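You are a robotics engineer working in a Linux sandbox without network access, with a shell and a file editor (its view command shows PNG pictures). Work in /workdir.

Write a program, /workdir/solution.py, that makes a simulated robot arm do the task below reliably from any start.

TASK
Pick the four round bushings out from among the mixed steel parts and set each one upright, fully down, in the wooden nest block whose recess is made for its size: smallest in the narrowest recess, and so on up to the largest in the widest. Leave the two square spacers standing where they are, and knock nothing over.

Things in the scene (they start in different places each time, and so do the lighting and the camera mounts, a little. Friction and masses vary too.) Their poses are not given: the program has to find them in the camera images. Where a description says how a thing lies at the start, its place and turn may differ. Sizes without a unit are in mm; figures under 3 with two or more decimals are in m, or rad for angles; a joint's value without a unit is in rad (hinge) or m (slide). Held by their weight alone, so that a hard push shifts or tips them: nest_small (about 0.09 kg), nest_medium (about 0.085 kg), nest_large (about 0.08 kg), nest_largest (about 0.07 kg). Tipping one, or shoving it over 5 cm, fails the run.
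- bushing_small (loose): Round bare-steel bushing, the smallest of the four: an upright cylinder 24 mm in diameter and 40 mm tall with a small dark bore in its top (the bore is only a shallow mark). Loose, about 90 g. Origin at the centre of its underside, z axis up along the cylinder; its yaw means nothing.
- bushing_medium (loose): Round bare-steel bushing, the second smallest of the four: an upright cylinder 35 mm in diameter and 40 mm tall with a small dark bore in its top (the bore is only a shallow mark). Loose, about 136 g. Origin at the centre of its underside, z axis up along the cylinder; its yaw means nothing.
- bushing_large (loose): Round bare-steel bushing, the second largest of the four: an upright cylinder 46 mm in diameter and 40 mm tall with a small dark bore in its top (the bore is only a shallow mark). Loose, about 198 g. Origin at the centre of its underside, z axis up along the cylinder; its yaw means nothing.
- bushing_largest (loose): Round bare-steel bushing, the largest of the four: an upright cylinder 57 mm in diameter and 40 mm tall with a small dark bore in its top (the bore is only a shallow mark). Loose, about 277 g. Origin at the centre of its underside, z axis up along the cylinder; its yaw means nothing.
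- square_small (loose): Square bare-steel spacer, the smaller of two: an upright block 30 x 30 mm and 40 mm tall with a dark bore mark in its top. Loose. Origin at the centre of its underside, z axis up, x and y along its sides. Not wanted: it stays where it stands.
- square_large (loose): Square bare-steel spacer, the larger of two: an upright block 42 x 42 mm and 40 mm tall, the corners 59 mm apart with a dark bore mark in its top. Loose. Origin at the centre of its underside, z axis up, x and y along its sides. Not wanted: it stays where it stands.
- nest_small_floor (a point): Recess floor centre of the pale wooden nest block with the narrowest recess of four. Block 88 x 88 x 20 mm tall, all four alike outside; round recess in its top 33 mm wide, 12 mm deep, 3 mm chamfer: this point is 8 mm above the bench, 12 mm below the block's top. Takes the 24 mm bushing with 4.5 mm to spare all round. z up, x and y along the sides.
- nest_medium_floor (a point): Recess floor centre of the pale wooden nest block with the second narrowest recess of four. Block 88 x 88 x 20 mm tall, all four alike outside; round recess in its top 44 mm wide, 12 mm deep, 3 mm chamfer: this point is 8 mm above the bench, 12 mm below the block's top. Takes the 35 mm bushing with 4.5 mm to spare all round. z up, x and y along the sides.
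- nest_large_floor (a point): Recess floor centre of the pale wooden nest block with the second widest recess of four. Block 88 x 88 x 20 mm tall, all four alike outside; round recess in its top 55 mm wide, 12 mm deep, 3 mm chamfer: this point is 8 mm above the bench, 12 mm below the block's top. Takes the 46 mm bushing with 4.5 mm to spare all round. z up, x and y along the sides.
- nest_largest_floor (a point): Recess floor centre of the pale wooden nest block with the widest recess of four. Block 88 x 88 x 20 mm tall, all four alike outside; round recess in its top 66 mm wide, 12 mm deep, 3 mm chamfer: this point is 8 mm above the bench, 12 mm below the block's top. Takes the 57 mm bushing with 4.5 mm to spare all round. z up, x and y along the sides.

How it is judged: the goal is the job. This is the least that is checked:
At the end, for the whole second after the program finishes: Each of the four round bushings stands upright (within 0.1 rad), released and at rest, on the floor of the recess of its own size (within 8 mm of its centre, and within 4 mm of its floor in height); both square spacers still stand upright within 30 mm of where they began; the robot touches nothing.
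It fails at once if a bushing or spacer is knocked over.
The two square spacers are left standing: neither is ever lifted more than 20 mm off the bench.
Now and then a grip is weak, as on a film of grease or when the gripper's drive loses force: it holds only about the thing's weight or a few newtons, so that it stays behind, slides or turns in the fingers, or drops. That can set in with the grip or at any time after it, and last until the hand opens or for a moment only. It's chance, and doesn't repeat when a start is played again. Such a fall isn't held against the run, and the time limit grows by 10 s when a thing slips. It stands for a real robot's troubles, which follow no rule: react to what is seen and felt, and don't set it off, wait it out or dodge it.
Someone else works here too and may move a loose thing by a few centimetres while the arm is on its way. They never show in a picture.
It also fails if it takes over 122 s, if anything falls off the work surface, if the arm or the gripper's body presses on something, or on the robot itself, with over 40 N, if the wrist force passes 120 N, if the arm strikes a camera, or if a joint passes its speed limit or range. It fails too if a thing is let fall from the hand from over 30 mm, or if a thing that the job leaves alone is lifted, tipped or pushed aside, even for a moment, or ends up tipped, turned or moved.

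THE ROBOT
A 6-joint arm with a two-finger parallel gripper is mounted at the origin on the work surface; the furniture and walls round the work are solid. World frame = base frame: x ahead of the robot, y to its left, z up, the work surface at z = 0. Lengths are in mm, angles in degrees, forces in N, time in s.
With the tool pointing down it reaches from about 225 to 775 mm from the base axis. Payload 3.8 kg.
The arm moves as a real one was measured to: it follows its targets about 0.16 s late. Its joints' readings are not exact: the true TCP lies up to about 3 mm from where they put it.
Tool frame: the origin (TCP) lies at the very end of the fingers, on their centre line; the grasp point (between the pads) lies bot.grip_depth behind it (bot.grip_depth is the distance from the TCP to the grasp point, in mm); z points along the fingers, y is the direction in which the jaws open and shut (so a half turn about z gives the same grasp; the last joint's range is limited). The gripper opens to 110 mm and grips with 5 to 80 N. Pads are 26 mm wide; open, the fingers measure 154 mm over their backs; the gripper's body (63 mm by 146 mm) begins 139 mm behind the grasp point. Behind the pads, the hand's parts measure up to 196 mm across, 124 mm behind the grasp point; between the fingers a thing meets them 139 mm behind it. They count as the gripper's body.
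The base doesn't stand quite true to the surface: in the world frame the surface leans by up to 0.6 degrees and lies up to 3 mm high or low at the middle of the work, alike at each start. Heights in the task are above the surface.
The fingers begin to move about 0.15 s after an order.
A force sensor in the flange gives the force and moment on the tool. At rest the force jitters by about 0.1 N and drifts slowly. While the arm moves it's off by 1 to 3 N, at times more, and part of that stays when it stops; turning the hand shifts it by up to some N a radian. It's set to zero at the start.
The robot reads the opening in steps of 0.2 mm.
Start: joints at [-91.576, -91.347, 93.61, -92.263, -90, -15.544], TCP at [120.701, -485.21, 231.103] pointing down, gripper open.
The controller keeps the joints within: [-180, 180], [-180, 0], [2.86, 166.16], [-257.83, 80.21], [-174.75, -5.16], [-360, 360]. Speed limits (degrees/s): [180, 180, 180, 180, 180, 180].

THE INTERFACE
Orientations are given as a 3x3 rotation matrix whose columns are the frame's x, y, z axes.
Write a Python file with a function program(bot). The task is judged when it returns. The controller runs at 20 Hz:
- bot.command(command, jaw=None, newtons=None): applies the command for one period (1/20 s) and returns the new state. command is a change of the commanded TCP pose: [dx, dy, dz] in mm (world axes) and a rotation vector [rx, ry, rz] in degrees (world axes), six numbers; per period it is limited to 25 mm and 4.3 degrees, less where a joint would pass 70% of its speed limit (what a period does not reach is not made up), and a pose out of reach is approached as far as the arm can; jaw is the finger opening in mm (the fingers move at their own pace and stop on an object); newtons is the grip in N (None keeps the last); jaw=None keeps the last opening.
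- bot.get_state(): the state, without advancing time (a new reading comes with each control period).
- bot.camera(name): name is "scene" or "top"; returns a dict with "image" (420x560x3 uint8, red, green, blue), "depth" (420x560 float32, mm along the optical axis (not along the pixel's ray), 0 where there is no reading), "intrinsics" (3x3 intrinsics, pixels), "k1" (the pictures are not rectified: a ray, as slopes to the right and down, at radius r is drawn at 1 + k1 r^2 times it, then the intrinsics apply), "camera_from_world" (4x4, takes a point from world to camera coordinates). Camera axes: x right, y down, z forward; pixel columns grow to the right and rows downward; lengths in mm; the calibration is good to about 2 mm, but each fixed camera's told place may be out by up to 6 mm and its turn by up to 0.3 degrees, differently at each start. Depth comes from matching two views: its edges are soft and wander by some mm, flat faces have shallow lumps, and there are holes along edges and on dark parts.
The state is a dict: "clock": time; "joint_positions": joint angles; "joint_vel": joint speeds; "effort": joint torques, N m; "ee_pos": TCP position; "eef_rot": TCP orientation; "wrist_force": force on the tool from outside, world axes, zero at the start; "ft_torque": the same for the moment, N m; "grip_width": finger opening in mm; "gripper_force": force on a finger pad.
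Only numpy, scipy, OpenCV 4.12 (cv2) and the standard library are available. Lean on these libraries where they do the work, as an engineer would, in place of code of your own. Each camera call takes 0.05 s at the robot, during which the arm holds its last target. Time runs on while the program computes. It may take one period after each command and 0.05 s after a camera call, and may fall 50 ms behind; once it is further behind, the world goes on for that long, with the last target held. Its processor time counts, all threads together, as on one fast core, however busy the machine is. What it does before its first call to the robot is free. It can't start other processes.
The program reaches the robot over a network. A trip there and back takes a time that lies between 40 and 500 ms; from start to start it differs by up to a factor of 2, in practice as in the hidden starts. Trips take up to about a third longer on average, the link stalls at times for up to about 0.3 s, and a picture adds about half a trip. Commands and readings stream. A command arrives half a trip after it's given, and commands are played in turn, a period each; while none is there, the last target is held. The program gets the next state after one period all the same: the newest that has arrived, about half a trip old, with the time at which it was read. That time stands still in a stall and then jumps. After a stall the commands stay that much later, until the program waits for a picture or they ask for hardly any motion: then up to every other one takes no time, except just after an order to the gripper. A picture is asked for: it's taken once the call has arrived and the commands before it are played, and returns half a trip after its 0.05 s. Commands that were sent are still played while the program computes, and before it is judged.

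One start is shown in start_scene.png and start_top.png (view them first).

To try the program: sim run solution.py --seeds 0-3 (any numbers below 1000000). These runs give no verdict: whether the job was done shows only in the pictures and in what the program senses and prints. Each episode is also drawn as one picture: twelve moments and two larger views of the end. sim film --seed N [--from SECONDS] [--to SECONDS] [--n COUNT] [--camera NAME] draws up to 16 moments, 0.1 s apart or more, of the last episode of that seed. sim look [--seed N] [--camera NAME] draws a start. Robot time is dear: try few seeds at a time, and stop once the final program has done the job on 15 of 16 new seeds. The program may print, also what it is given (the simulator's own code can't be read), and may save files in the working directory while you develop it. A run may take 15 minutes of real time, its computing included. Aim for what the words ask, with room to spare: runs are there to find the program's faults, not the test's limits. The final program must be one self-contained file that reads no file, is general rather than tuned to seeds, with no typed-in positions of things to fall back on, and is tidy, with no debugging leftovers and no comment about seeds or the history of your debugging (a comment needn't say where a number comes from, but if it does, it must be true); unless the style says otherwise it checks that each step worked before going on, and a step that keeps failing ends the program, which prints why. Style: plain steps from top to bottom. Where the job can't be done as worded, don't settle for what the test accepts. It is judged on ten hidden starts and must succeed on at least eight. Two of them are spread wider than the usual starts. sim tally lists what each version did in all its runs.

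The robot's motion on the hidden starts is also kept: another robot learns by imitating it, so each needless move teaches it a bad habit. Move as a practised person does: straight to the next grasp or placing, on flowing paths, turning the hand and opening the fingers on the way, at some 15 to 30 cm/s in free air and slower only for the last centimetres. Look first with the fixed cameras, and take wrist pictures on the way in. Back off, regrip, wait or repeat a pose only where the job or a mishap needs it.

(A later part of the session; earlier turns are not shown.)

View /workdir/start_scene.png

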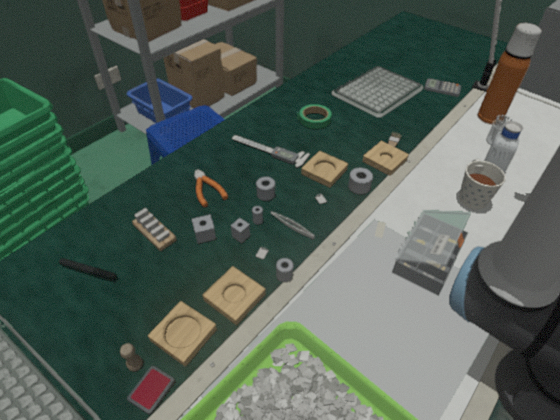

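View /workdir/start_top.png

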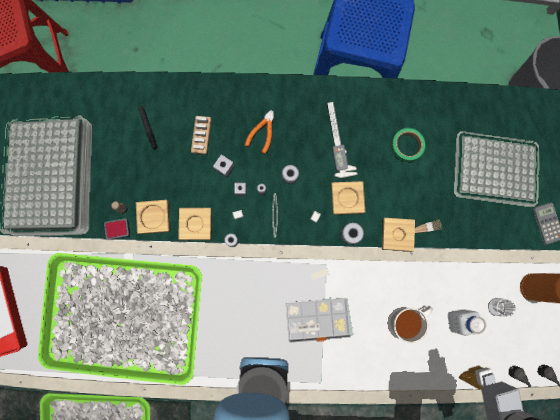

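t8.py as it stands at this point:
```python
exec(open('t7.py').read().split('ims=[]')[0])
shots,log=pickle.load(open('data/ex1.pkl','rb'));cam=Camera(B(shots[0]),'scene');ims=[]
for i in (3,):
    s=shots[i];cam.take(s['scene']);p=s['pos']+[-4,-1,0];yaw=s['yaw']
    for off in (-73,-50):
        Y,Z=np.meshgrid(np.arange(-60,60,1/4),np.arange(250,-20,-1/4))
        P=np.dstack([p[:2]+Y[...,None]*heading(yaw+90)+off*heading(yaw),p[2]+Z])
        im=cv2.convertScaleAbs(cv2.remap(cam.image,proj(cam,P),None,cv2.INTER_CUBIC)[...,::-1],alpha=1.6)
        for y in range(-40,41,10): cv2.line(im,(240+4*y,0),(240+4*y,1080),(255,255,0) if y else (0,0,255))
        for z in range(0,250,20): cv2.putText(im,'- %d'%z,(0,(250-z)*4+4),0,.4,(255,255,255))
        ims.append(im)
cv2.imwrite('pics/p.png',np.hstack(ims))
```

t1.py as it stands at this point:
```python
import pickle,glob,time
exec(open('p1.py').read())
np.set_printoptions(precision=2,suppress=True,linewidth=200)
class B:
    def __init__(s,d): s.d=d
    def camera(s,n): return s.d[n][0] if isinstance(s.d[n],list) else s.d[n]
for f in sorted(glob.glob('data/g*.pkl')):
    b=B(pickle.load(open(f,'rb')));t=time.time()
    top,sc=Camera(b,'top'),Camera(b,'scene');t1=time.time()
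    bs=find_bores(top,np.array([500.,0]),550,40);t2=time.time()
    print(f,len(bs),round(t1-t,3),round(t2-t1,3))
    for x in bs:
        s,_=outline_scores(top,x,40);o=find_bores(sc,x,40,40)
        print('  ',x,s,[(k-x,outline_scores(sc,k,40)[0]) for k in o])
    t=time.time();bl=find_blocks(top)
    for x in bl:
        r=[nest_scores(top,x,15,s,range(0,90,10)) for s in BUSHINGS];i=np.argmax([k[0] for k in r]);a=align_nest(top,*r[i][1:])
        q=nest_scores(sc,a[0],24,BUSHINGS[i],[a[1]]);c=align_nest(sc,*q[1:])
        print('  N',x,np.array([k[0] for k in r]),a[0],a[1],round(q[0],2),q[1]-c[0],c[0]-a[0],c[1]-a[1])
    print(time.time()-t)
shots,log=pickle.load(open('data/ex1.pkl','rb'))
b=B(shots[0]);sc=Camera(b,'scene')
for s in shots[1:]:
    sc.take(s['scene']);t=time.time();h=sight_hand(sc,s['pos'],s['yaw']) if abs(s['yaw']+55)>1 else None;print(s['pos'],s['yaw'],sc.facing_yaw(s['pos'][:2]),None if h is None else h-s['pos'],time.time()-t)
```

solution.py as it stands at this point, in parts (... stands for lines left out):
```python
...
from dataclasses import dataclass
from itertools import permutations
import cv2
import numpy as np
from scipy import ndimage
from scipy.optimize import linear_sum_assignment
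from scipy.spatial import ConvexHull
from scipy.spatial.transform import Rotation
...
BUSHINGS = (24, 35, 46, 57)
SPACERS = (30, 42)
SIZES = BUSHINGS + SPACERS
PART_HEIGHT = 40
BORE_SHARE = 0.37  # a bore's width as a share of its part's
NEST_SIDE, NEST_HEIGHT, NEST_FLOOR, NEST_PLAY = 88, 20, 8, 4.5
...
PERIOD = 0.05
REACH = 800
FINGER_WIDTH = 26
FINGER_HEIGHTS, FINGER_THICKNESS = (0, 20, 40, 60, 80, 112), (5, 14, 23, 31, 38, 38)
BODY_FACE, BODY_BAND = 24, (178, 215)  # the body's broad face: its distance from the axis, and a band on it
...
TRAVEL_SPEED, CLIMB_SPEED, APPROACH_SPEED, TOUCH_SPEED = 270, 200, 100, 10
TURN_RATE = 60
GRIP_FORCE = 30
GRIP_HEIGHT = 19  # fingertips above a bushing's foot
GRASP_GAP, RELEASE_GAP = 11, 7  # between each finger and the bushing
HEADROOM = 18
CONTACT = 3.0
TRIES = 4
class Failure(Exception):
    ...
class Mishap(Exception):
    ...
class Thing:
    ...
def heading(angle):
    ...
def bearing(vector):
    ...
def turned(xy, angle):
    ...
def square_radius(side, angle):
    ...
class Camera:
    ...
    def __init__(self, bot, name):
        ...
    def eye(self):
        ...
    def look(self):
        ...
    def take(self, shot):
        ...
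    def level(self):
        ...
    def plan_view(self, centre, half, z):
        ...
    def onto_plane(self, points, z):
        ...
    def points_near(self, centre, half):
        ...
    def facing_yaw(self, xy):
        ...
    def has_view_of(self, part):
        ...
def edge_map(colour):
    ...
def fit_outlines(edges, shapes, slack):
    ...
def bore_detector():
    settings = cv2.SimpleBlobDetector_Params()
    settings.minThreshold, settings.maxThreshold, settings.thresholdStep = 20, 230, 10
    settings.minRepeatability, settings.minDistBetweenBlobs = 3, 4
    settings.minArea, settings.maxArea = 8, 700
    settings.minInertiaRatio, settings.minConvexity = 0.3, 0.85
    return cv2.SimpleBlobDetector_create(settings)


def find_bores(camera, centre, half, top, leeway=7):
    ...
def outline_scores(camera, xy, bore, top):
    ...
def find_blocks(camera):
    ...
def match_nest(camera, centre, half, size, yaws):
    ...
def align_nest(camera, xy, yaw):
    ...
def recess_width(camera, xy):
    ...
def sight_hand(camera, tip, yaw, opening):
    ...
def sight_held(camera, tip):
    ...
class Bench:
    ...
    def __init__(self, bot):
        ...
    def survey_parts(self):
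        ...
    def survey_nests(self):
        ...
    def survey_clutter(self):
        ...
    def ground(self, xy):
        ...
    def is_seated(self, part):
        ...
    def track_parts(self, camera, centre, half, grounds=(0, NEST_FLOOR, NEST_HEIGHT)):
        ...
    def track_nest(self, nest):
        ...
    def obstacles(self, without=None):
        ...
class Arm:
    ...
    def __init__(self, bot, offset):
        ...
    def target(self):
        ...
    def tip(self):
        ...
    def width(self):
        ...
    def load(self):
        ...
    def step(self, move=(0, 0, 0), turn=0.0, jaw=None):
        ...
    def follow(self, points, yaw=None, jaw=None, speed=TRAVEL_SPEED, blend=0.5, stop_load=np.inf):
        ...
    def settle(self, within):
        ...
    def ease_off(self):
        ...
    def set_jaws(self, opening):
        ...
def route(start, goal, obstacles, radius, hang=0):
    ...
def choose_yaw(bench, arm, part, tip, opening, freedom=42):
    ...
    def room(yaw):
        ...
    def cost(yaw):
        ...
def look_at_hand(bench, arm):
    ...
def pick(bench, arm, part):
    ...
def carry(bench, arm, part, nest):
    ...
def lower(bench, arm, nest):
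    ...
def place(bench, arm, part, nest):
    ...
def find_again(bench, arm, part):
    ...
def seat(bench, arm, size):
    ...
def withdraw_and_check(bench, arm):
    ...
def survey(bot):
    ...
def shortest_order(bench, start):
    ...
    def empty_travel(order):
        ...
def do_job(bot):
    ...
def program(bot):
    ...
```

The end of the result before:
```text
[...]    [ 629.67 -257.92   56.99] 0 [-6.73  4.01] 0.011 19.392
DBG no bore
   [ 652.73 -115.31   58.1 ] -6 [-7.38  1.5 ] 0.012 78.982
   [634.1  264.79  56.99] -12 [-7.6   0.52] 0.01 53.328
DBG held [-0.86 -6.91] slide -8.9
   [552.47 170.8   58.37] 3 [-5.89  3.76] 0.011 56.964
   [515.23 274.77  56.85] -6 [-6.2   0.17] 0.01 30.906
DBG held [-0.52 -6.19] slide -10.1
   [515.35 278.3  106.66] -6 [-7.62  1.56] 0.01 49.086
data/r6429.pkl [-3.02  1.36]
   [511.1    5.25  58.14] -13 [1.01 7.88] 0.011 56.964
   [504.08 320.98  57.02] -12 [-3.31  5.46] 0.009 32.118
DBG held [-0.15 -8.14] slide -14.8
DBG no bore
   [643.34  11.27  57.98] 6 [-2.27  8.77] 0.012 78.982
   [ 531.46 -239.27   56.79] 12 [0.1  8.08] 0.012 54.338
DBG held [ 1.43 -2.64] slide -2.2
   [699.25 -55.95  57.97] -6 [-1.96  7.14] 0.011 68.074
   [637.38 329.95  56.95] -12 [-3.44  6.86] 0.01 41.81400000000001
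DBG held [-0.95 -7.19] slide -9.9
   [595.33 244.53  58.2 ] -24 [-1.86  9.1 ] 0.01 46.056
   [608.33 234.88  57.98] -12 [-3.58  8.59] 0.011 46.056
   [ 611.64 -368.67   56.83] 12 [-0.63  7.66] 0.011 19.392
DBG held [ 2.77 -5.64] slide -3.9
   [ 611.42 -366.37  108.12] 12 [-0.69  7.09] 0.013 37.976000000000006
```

```bash
cd /workdir; mkdir -p old; mv data/r*.pkl old/; cat solution.py logger.py > dev.py; sim run dev.py --seeds 1-4
```

```text
seed 1: ran (27.06 s, 0.18 s of it while the program computed)
  peaks (forces smoothed over 0.04 s; joint_speed as a share of its limit): {'wrist_N': 18.21, 'joint_speed': 0.22}
  printed:
    DBG 46 0.4167 [ 514.5 -114.8] [ 515.7 -248.7]
    DBG pick [0.1 0. ] [ 2.9 -0.   0. ] yaw 16 16 room 58
    DBG nest 0.67 [0.3 0.7] 0.0
    DBG held [0.8 2.5] slide 2.0
    DBG touch True 0.2 -2.0 [5.  1.2 0. ]
    DBG 35 6.7417 [701.8 -49. ] [568. 301.]
    DBG pick [0. 0.] [2.8 1.1 0. ] yaw 32 32 room 22
    DBG nest 0.81 [-0.3  1.3] 0.0
    DBG held [0.9 1.3] slide 2.0
    DBG touch True -0.1 -2.5 [2.4 1.1 0. ]
    DBG 57 13.0167 [671.5 151.6] [530.3 181. ]
    DBG pick [-0.   0.1] [1.6 4.2 0. ] yaw 50 50 room 45
    DBG nest 0.74 [0.7 0.7] 0.0
    DBG held [0.1 4.3] slide 6.1
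    DBG touch True -5.6 -7.5 [3.5 2.1 0. ]
    DBG 24 18.6417 [482.4  91.6] [ 541.3 -395.3]
    DBG pick [ 0. -0.] [4.2 3.2 0. ] yaw 42 42 room 14
    DBG nest 0.69 [ 0.7 -1.3] -1.5
    DBG no bore
    DBG touch True 0.9 -1.5 [3.7 3.2 0. ]
    DBG end scene 24 [ 2.3 -3. ]
    DBG end scene 35 [0.5 1.4]
    DBG end scene 46 [ 1.1 -3.4]
    DBG end scene 57 [-1.5  1.5]
    Done: the four bushings are in their nests.
    LOG 5087
seed 2: ran (29.87 s, 0.24 s of it while the program computed)
  peaks (forces smoothed over 0.04 s; joint_speed as a share of its limit): {'wrist_N': 18.6, 'joint_speed': 0.21}; upsets: ['bushing_small was moved 19 mm at 5.5 s']
  printed:
    DBG 35 0.5167 [508.4   7. ] [508.  322.7]
    DBG pick [0.1 0.1] [0.1 7.5 0. ] yaw 24 24 room 67
    DBG nest 0.81 [-0.3  1.7] 1.5
    DBG held [ 1.6 -1.6] slide -3.0
    DBG touch True -0.2 -2.5 [-3.4  5.7  0. ]
    DBG 57 7.9833 [649.5  15.6] [ 534. -237.]
    DBG pick [-0.4 -0.4] [-2.8  9.2  0. ] yaw 52 52 room 49
    DBG nest 0.63 [-0.7  1. ] -1.5
    DBG held [-1.9  3.3] slide 2.7
    DBG touch True 0.9 -1.5 [0.6 8.1 0. ]
    DBG 46 14.2083 [700.6 -57.2] [641.  332.3]
    DBG pick [2.1 0.2] [-1.7  6.5  0. ] yaw 34 34 room 75
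    DBG nest 0.73 [-1.3  0.7] 0.0
    DBG held [ 1.  -2.6] slide -3.6
    DBG touch True -0.3 -2.5 [-3.5  6.7  0. ]
    DBG 24 20.6333 [600.2 250.6] [ 616.  -363.7]
    DBG pick [16.1 -9.2] [-2.4  9.8  0. ] yaw 52 52 room 18
    DBG nest 0.7 [-0.3  1. ] 0.0
    DBG no bore
    DBG touch True 1.2 -1.5 [-0.4  6.9  0. ]
    DBG end scene 24 [ 0.9 -0.1]
    DBG end scene 35 [-0.1  1.4]
    DBG end scene 46 [-0.2  1.5]
    DBG end scene 57 [ 0.4 -0.2]
    Done: the four bushings are in their nests.
    LOG 6429
seed 3: ran (27.32 s, 0.24 s of it while the program computed)
  peaks (forces smoothed over 0.04 s; joint_speed as a share of its limit): {'wrist_N': 16.92, 'joint_speed': 0.24}; upsets: ['bushing_small was moved 25 mm at 3.3 s']
  printed:
    DBG 35 0.475 [583.4 -67.9] [671.  183.7]
    DBG pick [-0.6  0.7] [1.5 2.3 0. ] yaw 24 24 room 17
    DBG nest 0.78 [-1.3  0.7] -1.5
    DBG held [-0.1 -0.8] slide -0.9
    DBG touch True -0.4 -2.5 [0.6 2.6 0. ]
    DBG 46 7.5917 [692.3  88.8] [625.3 304. ]
    DBG pick [-0.6  0.6] [0.5 6.2 0. ] yaw 46 46 room 14
    DBG nest 0.72 [-0.7  1.3] 1.5
    DBG held [0.8 1.2] slide 1.7
    DBG touch True 0.0 -2.0 [-0.5  2.7  0. ]
    DBG 24 12.725 [541.8 224.9] [ 592.7 -261. ]
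    DBG pick [-12.9  20.8] [1.1 4.5 0. ] yaw 56 56 room 27
    DBG nest 0.73 [-0.7  1.3] -1.5
    DBG held [0.2 1.3] slide 1.0
    DBG touch True 0.8 -1.5 [3.  4.1 0. ]
    DBG 57 19.15 [668.3 -85.6] [ 530.7 -391. ]
    DBG pick [-0.4  0.5] [0.8 2.6 0. ] yaw 36 36 room 61
    DBG nest 0.57 [-0.7  2.3] -3.0
    DBG held [-0.  1.] slide 0.7
    DBG touch True 1.0 -1.5 [3.8 4.1 0. ]
    DBG end scene 24 [ 1.2 -2.1]
    DBG end scene 35 [1.6 1.1]
    DBG end scene 46 [-0.1  1.2]
    DBG end scene 57 [-0.1 -2. ]
    Done: the four bushings are in their nests.
    LOG 5341
seed 4: ran (28.74 s, 0.12 s of it while the program computed)
  peaks (forces smoothed over 0.04 s; joint_speed as a share of its limit): {'wrist_N': 20.09, 'joint_speed': 0.18}
  printed:
    DBG 24 0.4083 [ 638.1 -101.7] [650.  235.3]
    DBG pick [-0.4  0.6] [-2.6  3.   0. ] yaw 26 26 room 35
    DBG nest 0.81 [-1.   0.7] 0.0
    DBG held [ 0.7 -1. ] slide -1.2
    DBG touch True -0.5 -3.0 [-4.8  2.3  0. ]
    DBG 57 8.0833 [648.3  88.1] [ 520.7 -249. ]
    DBG pick [0.3 0.7] [-2.8  5.2  0. ] yaw 48 48 room 44
    DBG nest 0.66 [-0.3  1.3] 0.0
    DBG held [0.1 3.4] slide 2.8
    DBG touch True 1.1 -1.5 [0.  3.3 0. ]
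    DBG 35 13.9667 [558.8 -71.2] [519.3 247.3]
    DBG pick [-0.3  0.8] [-2.7  3.6  0. ] yaw 32 32 room 55
    DBG nest 0.78 [-0.3  0.7] 0.0
    DBG held [0.4 0.5] slide 0.8
    DBG touch True -0.2 -2.5 [-3.9  1.9  0. ]
    DBG 46 19.9 [504.3  93. ] [ 517.3 -372.7]
    DBG pick [-0.4  0.3] [-2.9  4.7  0. ] yaw 40 40 room 22
    DBG nest 0.62 [0.3 0.7] -1.5
    DBG held [0.3 0.3] slide 0.2
    DBG touch True 1.0 -1.5 [-1.   5.5  0. ]
    DBG end scene 24 [1.4 1. ]
    DBG end scene 35 [0.5 1.8]
    DBG end scene 46 [ 0.6 -2.5]
    DBG end scene 57 [-0.1 -2.3]
    Done: the four bushings are in their nests.
    LOG 5820
seed 1 drawn, picture: /workdir/pics/film_19_1.png
seed 2 drawn, picture: /workdir/pics/film_19_2.png
seed 3 drawn, picture: /workdir/pics/film_19_3.png
seed 4 drawn, picture: /workdir/pics/film_19_4.png
4 run
```

```bash
cd /workdir; cat > t11.py <<'E'
exec(open('t1.py').read().split('for f in')[0].replace("p1.py","solution.py"))
ims=[]
for f in sorted(glob.glob('data/r*.pkl')+glob.glob('old/r*.pkl')):
    log,shots=pickle.load(open(f,'rb'));cam=Camera(B({'scene':shots[1][1]}),'scene')
    for n,c,s,k in shots[2:]:
        if n!='scene' or s['gripper_force']<5 or s['grip_width']>25:continue
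        yaw=bearing(s['eef_rot'][:,1]);p=s['ee_pos'].copy();cam.take(c);p[:2]=sight_hand(cam,p,yaw,s['grip_width'])
        top=p[2]+15;colour,height=cam.plan_view(p[:2],30,top)
        grey = cv2.GaussianBlur(cv2.cvtColor(colour, cv2.COLOR_RGB2GRAY), (0, 0), 0.8);grey[abs(height - top) > 40] = 255;g=np.uint8(100 * np.log(grey / 22 + 1))
        print(f,[(b.pt,b.size) for b in bore_detector().detect(g)],find_bores(cam,p[:2],50,top,20))
        ims.append(cv2.resize(np.vstack([np.uint8(np.clip(colour[...,::-1]*1.5,0,255)),cv2.applyColorMap(g,cv2.COLORMAP_TURBO),cv2.applyColorMap(np.uint8(np.clip(np.nan_to_num(height)*2,0,255)),cv2.COLORMAP_TURBO)]),None,fx=4,fy=4,interpolation=0))
cv2.imwrite('pics/p.png',np.hstack(ims))
E
python3 t11.py
```

View /workdir/pics/p.png

View /workdir/pics/film_19_1.png

```text
data/r5087.pkl [] []
data/r5341.pkl [((32.97092819213867, 24.278547286987305), 7.936572074890137), ((37.590049743652344, 5.689777374267578), 4.416510105133057)] [(array([ 597.47, -266.22]), 7.936572074890137)]
data/r5820.pkl [((35.21139907836914, 27.55280113220215), 8.356095314025879), ((55.8070182800293, 16.192981719970703), 3.6345863342285156)] [(array([652.77, 231.65]), 8.356095314025879)]
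data/r6429.pkl [] []
old/r5087.pkl [] []
old/r5341.pkl [((39.0040168762207, 17.721948623657227), 8.038497924804688)] [(array([ 598.47, -264.94]), 8.038497924804688)]
old/r5850.pkl [] []
old/r6429.pkl [((38.82884216308594, 18.392385482788086), 6.571855545043945)] [(array([ 619.84, -372.61]), 6.571855545043945)]
```

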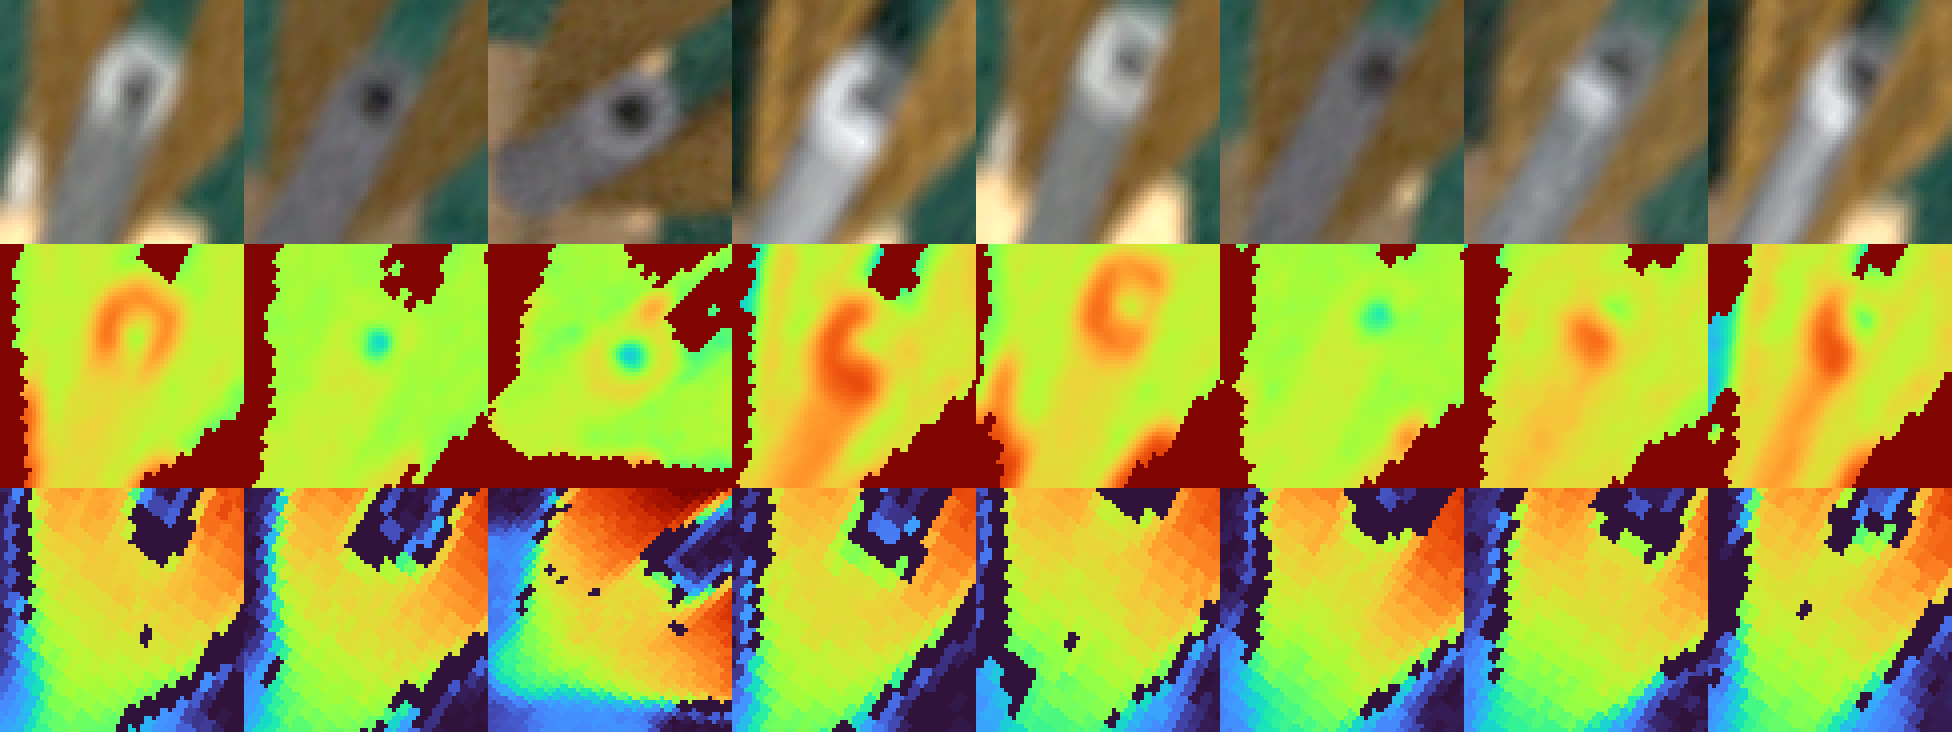

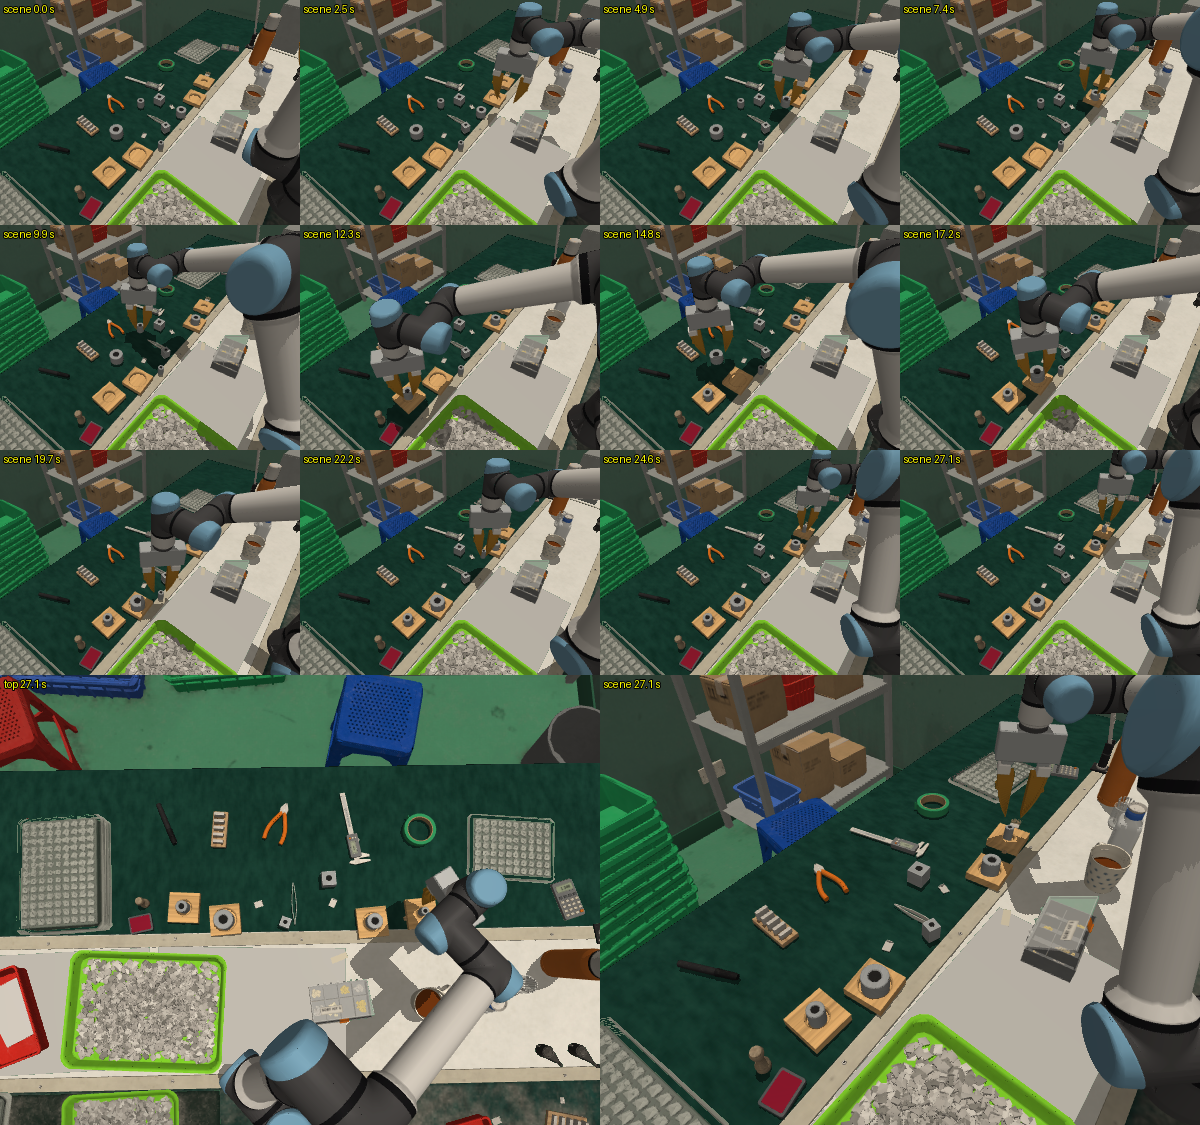

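```bash
cd /workdir; cat > t12.py <<'E'
import io,contextlib
base=open('t1.py').read().split('for f in')[0]
src=open('solution.py').read()
def variant(blur,step,rep,sharp):
    s=src.replace("20, 230, 10","20, 230, %d"%step).replace("minDistBetweenBlobs = 3, 4","minDistBetweenBlobs = %d, 4"%rep)
    s=s.replace("grey = cv2.GaussianBlur(cv2.cvtColor(colour, cv2.COLOR_RGB2GRAY), (0, 0), 0.8)","grey = cv2.GaussianBlur(cv2.cvtColor(colour, cv2.COLOR_RGB2GRAY), (0, 0), %f); grey=grey*(grey/(1+cv2.GaussianBlur(grey,(0,0),4)))**%f; grey=np.minimum(grey,255)"%(blur,sharp))
    return s
for v in [(.8,10,3,0),(.8,5,3,0),(.8,10,2,0),(.8,10,3,.7),(1,10,3,1.),(.8,10,2,.7)]:
    open('/tmp/v.py','w').write(variant(*v));exec(base.replace('p1.py','/tmp/v.py'))
    held=[];n_init=[];t=time.time()
    for f in sorted(glob.glob('data/r*.pkl')+glob.glob('old/r*.pkl')):
        log,shots=pickle.load(open(f,'rb'));cam=Camera(B({'scene':shots[1][1]}),'scene')
        for n,c,s,k in shots[2:]:
            if n!='scene' or s['gripper_force']<5 or s['grip_width']>25:continue
            yaw=bearing(s['eef_rot'][:,1]);p=s['ee_pos'].copy();cam.take(c);p[:2]=sight_hand(cam,p,yaw,s['grip_width'])
            held.append([turned(cam.onto_plane([*b,p[2]+15],p[2]+21)-p[:2],yaw).round(1).tolist() for b,_ in find_bores(cam,p[:2],50,p[2]+15,20)])
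    for f in sorted(glob.glob('data/g*.pkl')):
        b=B(pickle.load(open(f,'rb')))
        for n in('scene','top'):
            cam=Camera(b,n);bs=find_bores(cam,np.array([550,0]),550,40);n_init.append((len(bs),sorted(SIZES[outline_scores(cam,*x,40)[0].argmax()] for x in bs)==sorted(SIZES)))
    print(v,held,[a if b else -a for a,b in n_init],time.time()-t)
E
python3 t12.py
```

```text
(0.8, 10, 3, 0) [[], [[0.2, 1.3]], [[0.9, -0.9]], [], [], [[0.8, -7.6]], [], [[1.5, -6.1]]] [6, 6, 6, 6, 6, 6, 6, 6, 6, 6, 6, 6, 6, 6, 6, 6] 5.621643304824829
(0.8, 5, 3, 0) [[[0.9, 0.9]], [[0.3, 1.2]], [[0.9, -0.9]], [], [[0.9, -8.6]], [[0.8, -7.8]], [[0.1, -8.9]], [[1.4, -6.1]]] [-7, 6, -10, -7, -7, -7, -7, 6, -9, 6, -10, 6, -7, -7, 6, 6] 6.018739700317383
(0.8, 10, 2, 0) [[[1.4, 1.0]], [[0.2, 1.3]], [[0.9, -0.9]], [], [[0.9, -8.6]], [[0.8, -7.6]], [[-0.1, -8.8]], [[1.5, -6.1]]] [6, 6, -8, 6, -7, 6, 6, 6, -8, 6, 6, 6, -7, -7, 6, 6] 5.62021541595459
(0.8, 10, 3, 0.7) [[[1.1, 0.9]], [[0.2, 1.3]], [[0.9, -0.9]], [], [[0.7, -8.4]], [[0.8, -7.7]], [[-0.0, -8.6]], [[1.4, -5.9]]] [6, 6, -7, 6, -7, -7, -7, -7, -7, 6, 6, 6, -7, 6, 6, 6] 6.515531539916992
(1, 10, 3, 1.0) [[[1.3, 1.0]], [[0.3, 1.3]], [[1.0, -0.9]], [], [[0.6, -8.5]], [[0.7, -7.5]], [[-0.1, -8.5]], [[1.3, -5.8]]] [6, 6, -7, 6, -8, -7, -7, -7, -7, 6, -7, 6, -7, -7, 6, 6] 6.834550619125366
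(0.8, 10, 2, 0.7) [[[1.1, 0.9]], [[0.2, 1.3]], [[0.9, -0.9]], [[1.9, 0.5]], [[0.7, -8.4]], [[0.8, -7.7]], [[-0.0, -8.6]], [[1.4, -5.9]]] [-9, 6, -9, 6, -9, -7, -8, -7, -10, 6, -10, -7, -9, -8, -10, -7] 6.404449462890625
```

```bash
cd /workdir; sed -i 's/minDistBetweenBlobs = 3, 4/minDistBetweenBlobs = 2, 4/' solution.py; cat > t13.py <<'E'
exec(open('t1.py').read().split('for f in')[0].replace("p1.py","solution.py"))
def rep(cam,be,c,h):
    for g in (0,8,20):
      for x,w in find_bores(cam,c,h,40+g):
        if be.ground(x)!=g: continue
        s=outline_scores(cam,x,w,40+g)[0];d=min(np.linalg.norm(x-p.xy) for p in list(be.parts.values())+list(be.nests.values()))
        if d>5: print('   ',cam.name,g,x.round(),round(w,1),SIZES[s.argmax()],round(float(s.max()),2),'dist',round(d))
        elif g==0 and cam.name=='scene': 
            p=min(be.parts.values(),key=lambda p:np.linalg.norm(x-p.xy));T.append((round(float(s[SIZES.index(p.size)]),2),p.size,SIZES[s.argmax()]))
T=[]
for f in sorted(glob.glob('data/g*.pkl')):
    be=Bench(B(pickle.load(open(f,'rb'))));print(f)
    for cam in (be.scene,be.top): rep(cam,be,np.array([550,0]),550)
for f in sorted(glob.glob('data/r*.pkl')+glob.glob('old/r*.pkl')):
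    log,shots=pickle.load(open(f,'rb'));be=Bench(B({'top':shots[0][1],'scene':shots[1][1]}));print(f)
    for n,c,s,k in shots[2:]:
        if s['gripper_force']>5: continue
        cam=getattr(be,n);cam.take(c);rep(cam,be,s['ee_pos'][:2],160)
print(sorted(T)[:25],len(T))
E
python3 t13.py
```

```text
data/g0_875.pkl
    top 0 [170. -62.] 4.3 24 -0.17 dist 344
data/g1_915.pkl
    scene 0 [ 274. -340.] 13.8 30 0.09 dist 262
    scene 0 [ 256. -349.] 13.5 30 -0.03 dist 278
data/g2_911.pkl
    scene 0 [ 275. -340.] 11.3 35 0.09 dist 257
data/g3_909.pkl
data/g4_913.pkl
    scene 0 [ 271. -339.] 12.7 30 0.08 dist 248
    scene 0 [ 252. -349.] 11.1 24 0.03 dist 266
data/g5_942.pkl
data/g6_945.pkl
    scene 0 [ 277. -340.] 10.2 30 0.05 dist 252
data/g7_948.pkl
    top 0 [79. 95.] 6.7 24 0.04 dist 405
data/r5087.pkl
    scene 20 [ 481. -256.] 4.6 24 -0.13 dist 35
data/r5341.pkl
    scene 0 [529. 246.] 8.4 24 0.33 dist 24
    top 0 [ 405. -405.] 6.4 24 0.05 dist 126
data/r5820.pkl
data/r6429.pkl
    scene 0 [616. 241.] 8.5 24 0.32 dist 19
old/r5087.pkl
old/r5341.pkl
    scene 0 [529. 246.] 6.1 24 0.63 dist 25
    scene 0 [529. 247.] 8.0 24 0.32 dist 25
    scene 0 [529. 247.] 8.1 24 0.3 dist 25
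    scene 0 [671. -91.] 5.4 24 -0.03 dist 6
old/r5850.pkl
old/r6429.pkl
    scene 0 [645.  10.] 6.5 24 -0.1 dist 7
    scene 0 [616. 241.] 8.6 24 0.31 dist 18
    scene 0 [617. 241.] 6.6 24 0.28 dist 19
[(-0.21, 57, 42), (0.14, 30, 30), (0.15, 57, 57), (0.16, 30, 30), (0.18, 42, 42), (0.19, 42, 42), (0.2, 30, 30), (0.23, 46, 46), (0.23, 57, 57), (0.24, 30, 30), (0.25, 46, 46), (0.25, 57, 57), (0.27, 35, 35), (0.27, 35, 35), (0.28, 46, 46), (0.31, 46, 46), (0.33, 42, 42), (0.36, 24, 24), (0.37, 57, 57), (0.37, 57, 57), (0.38, 35, 35), (0.38, 57, 57), (0.4, 46, 46), (0.4, 57, 57), (0.41, 24, 24)] 123
```

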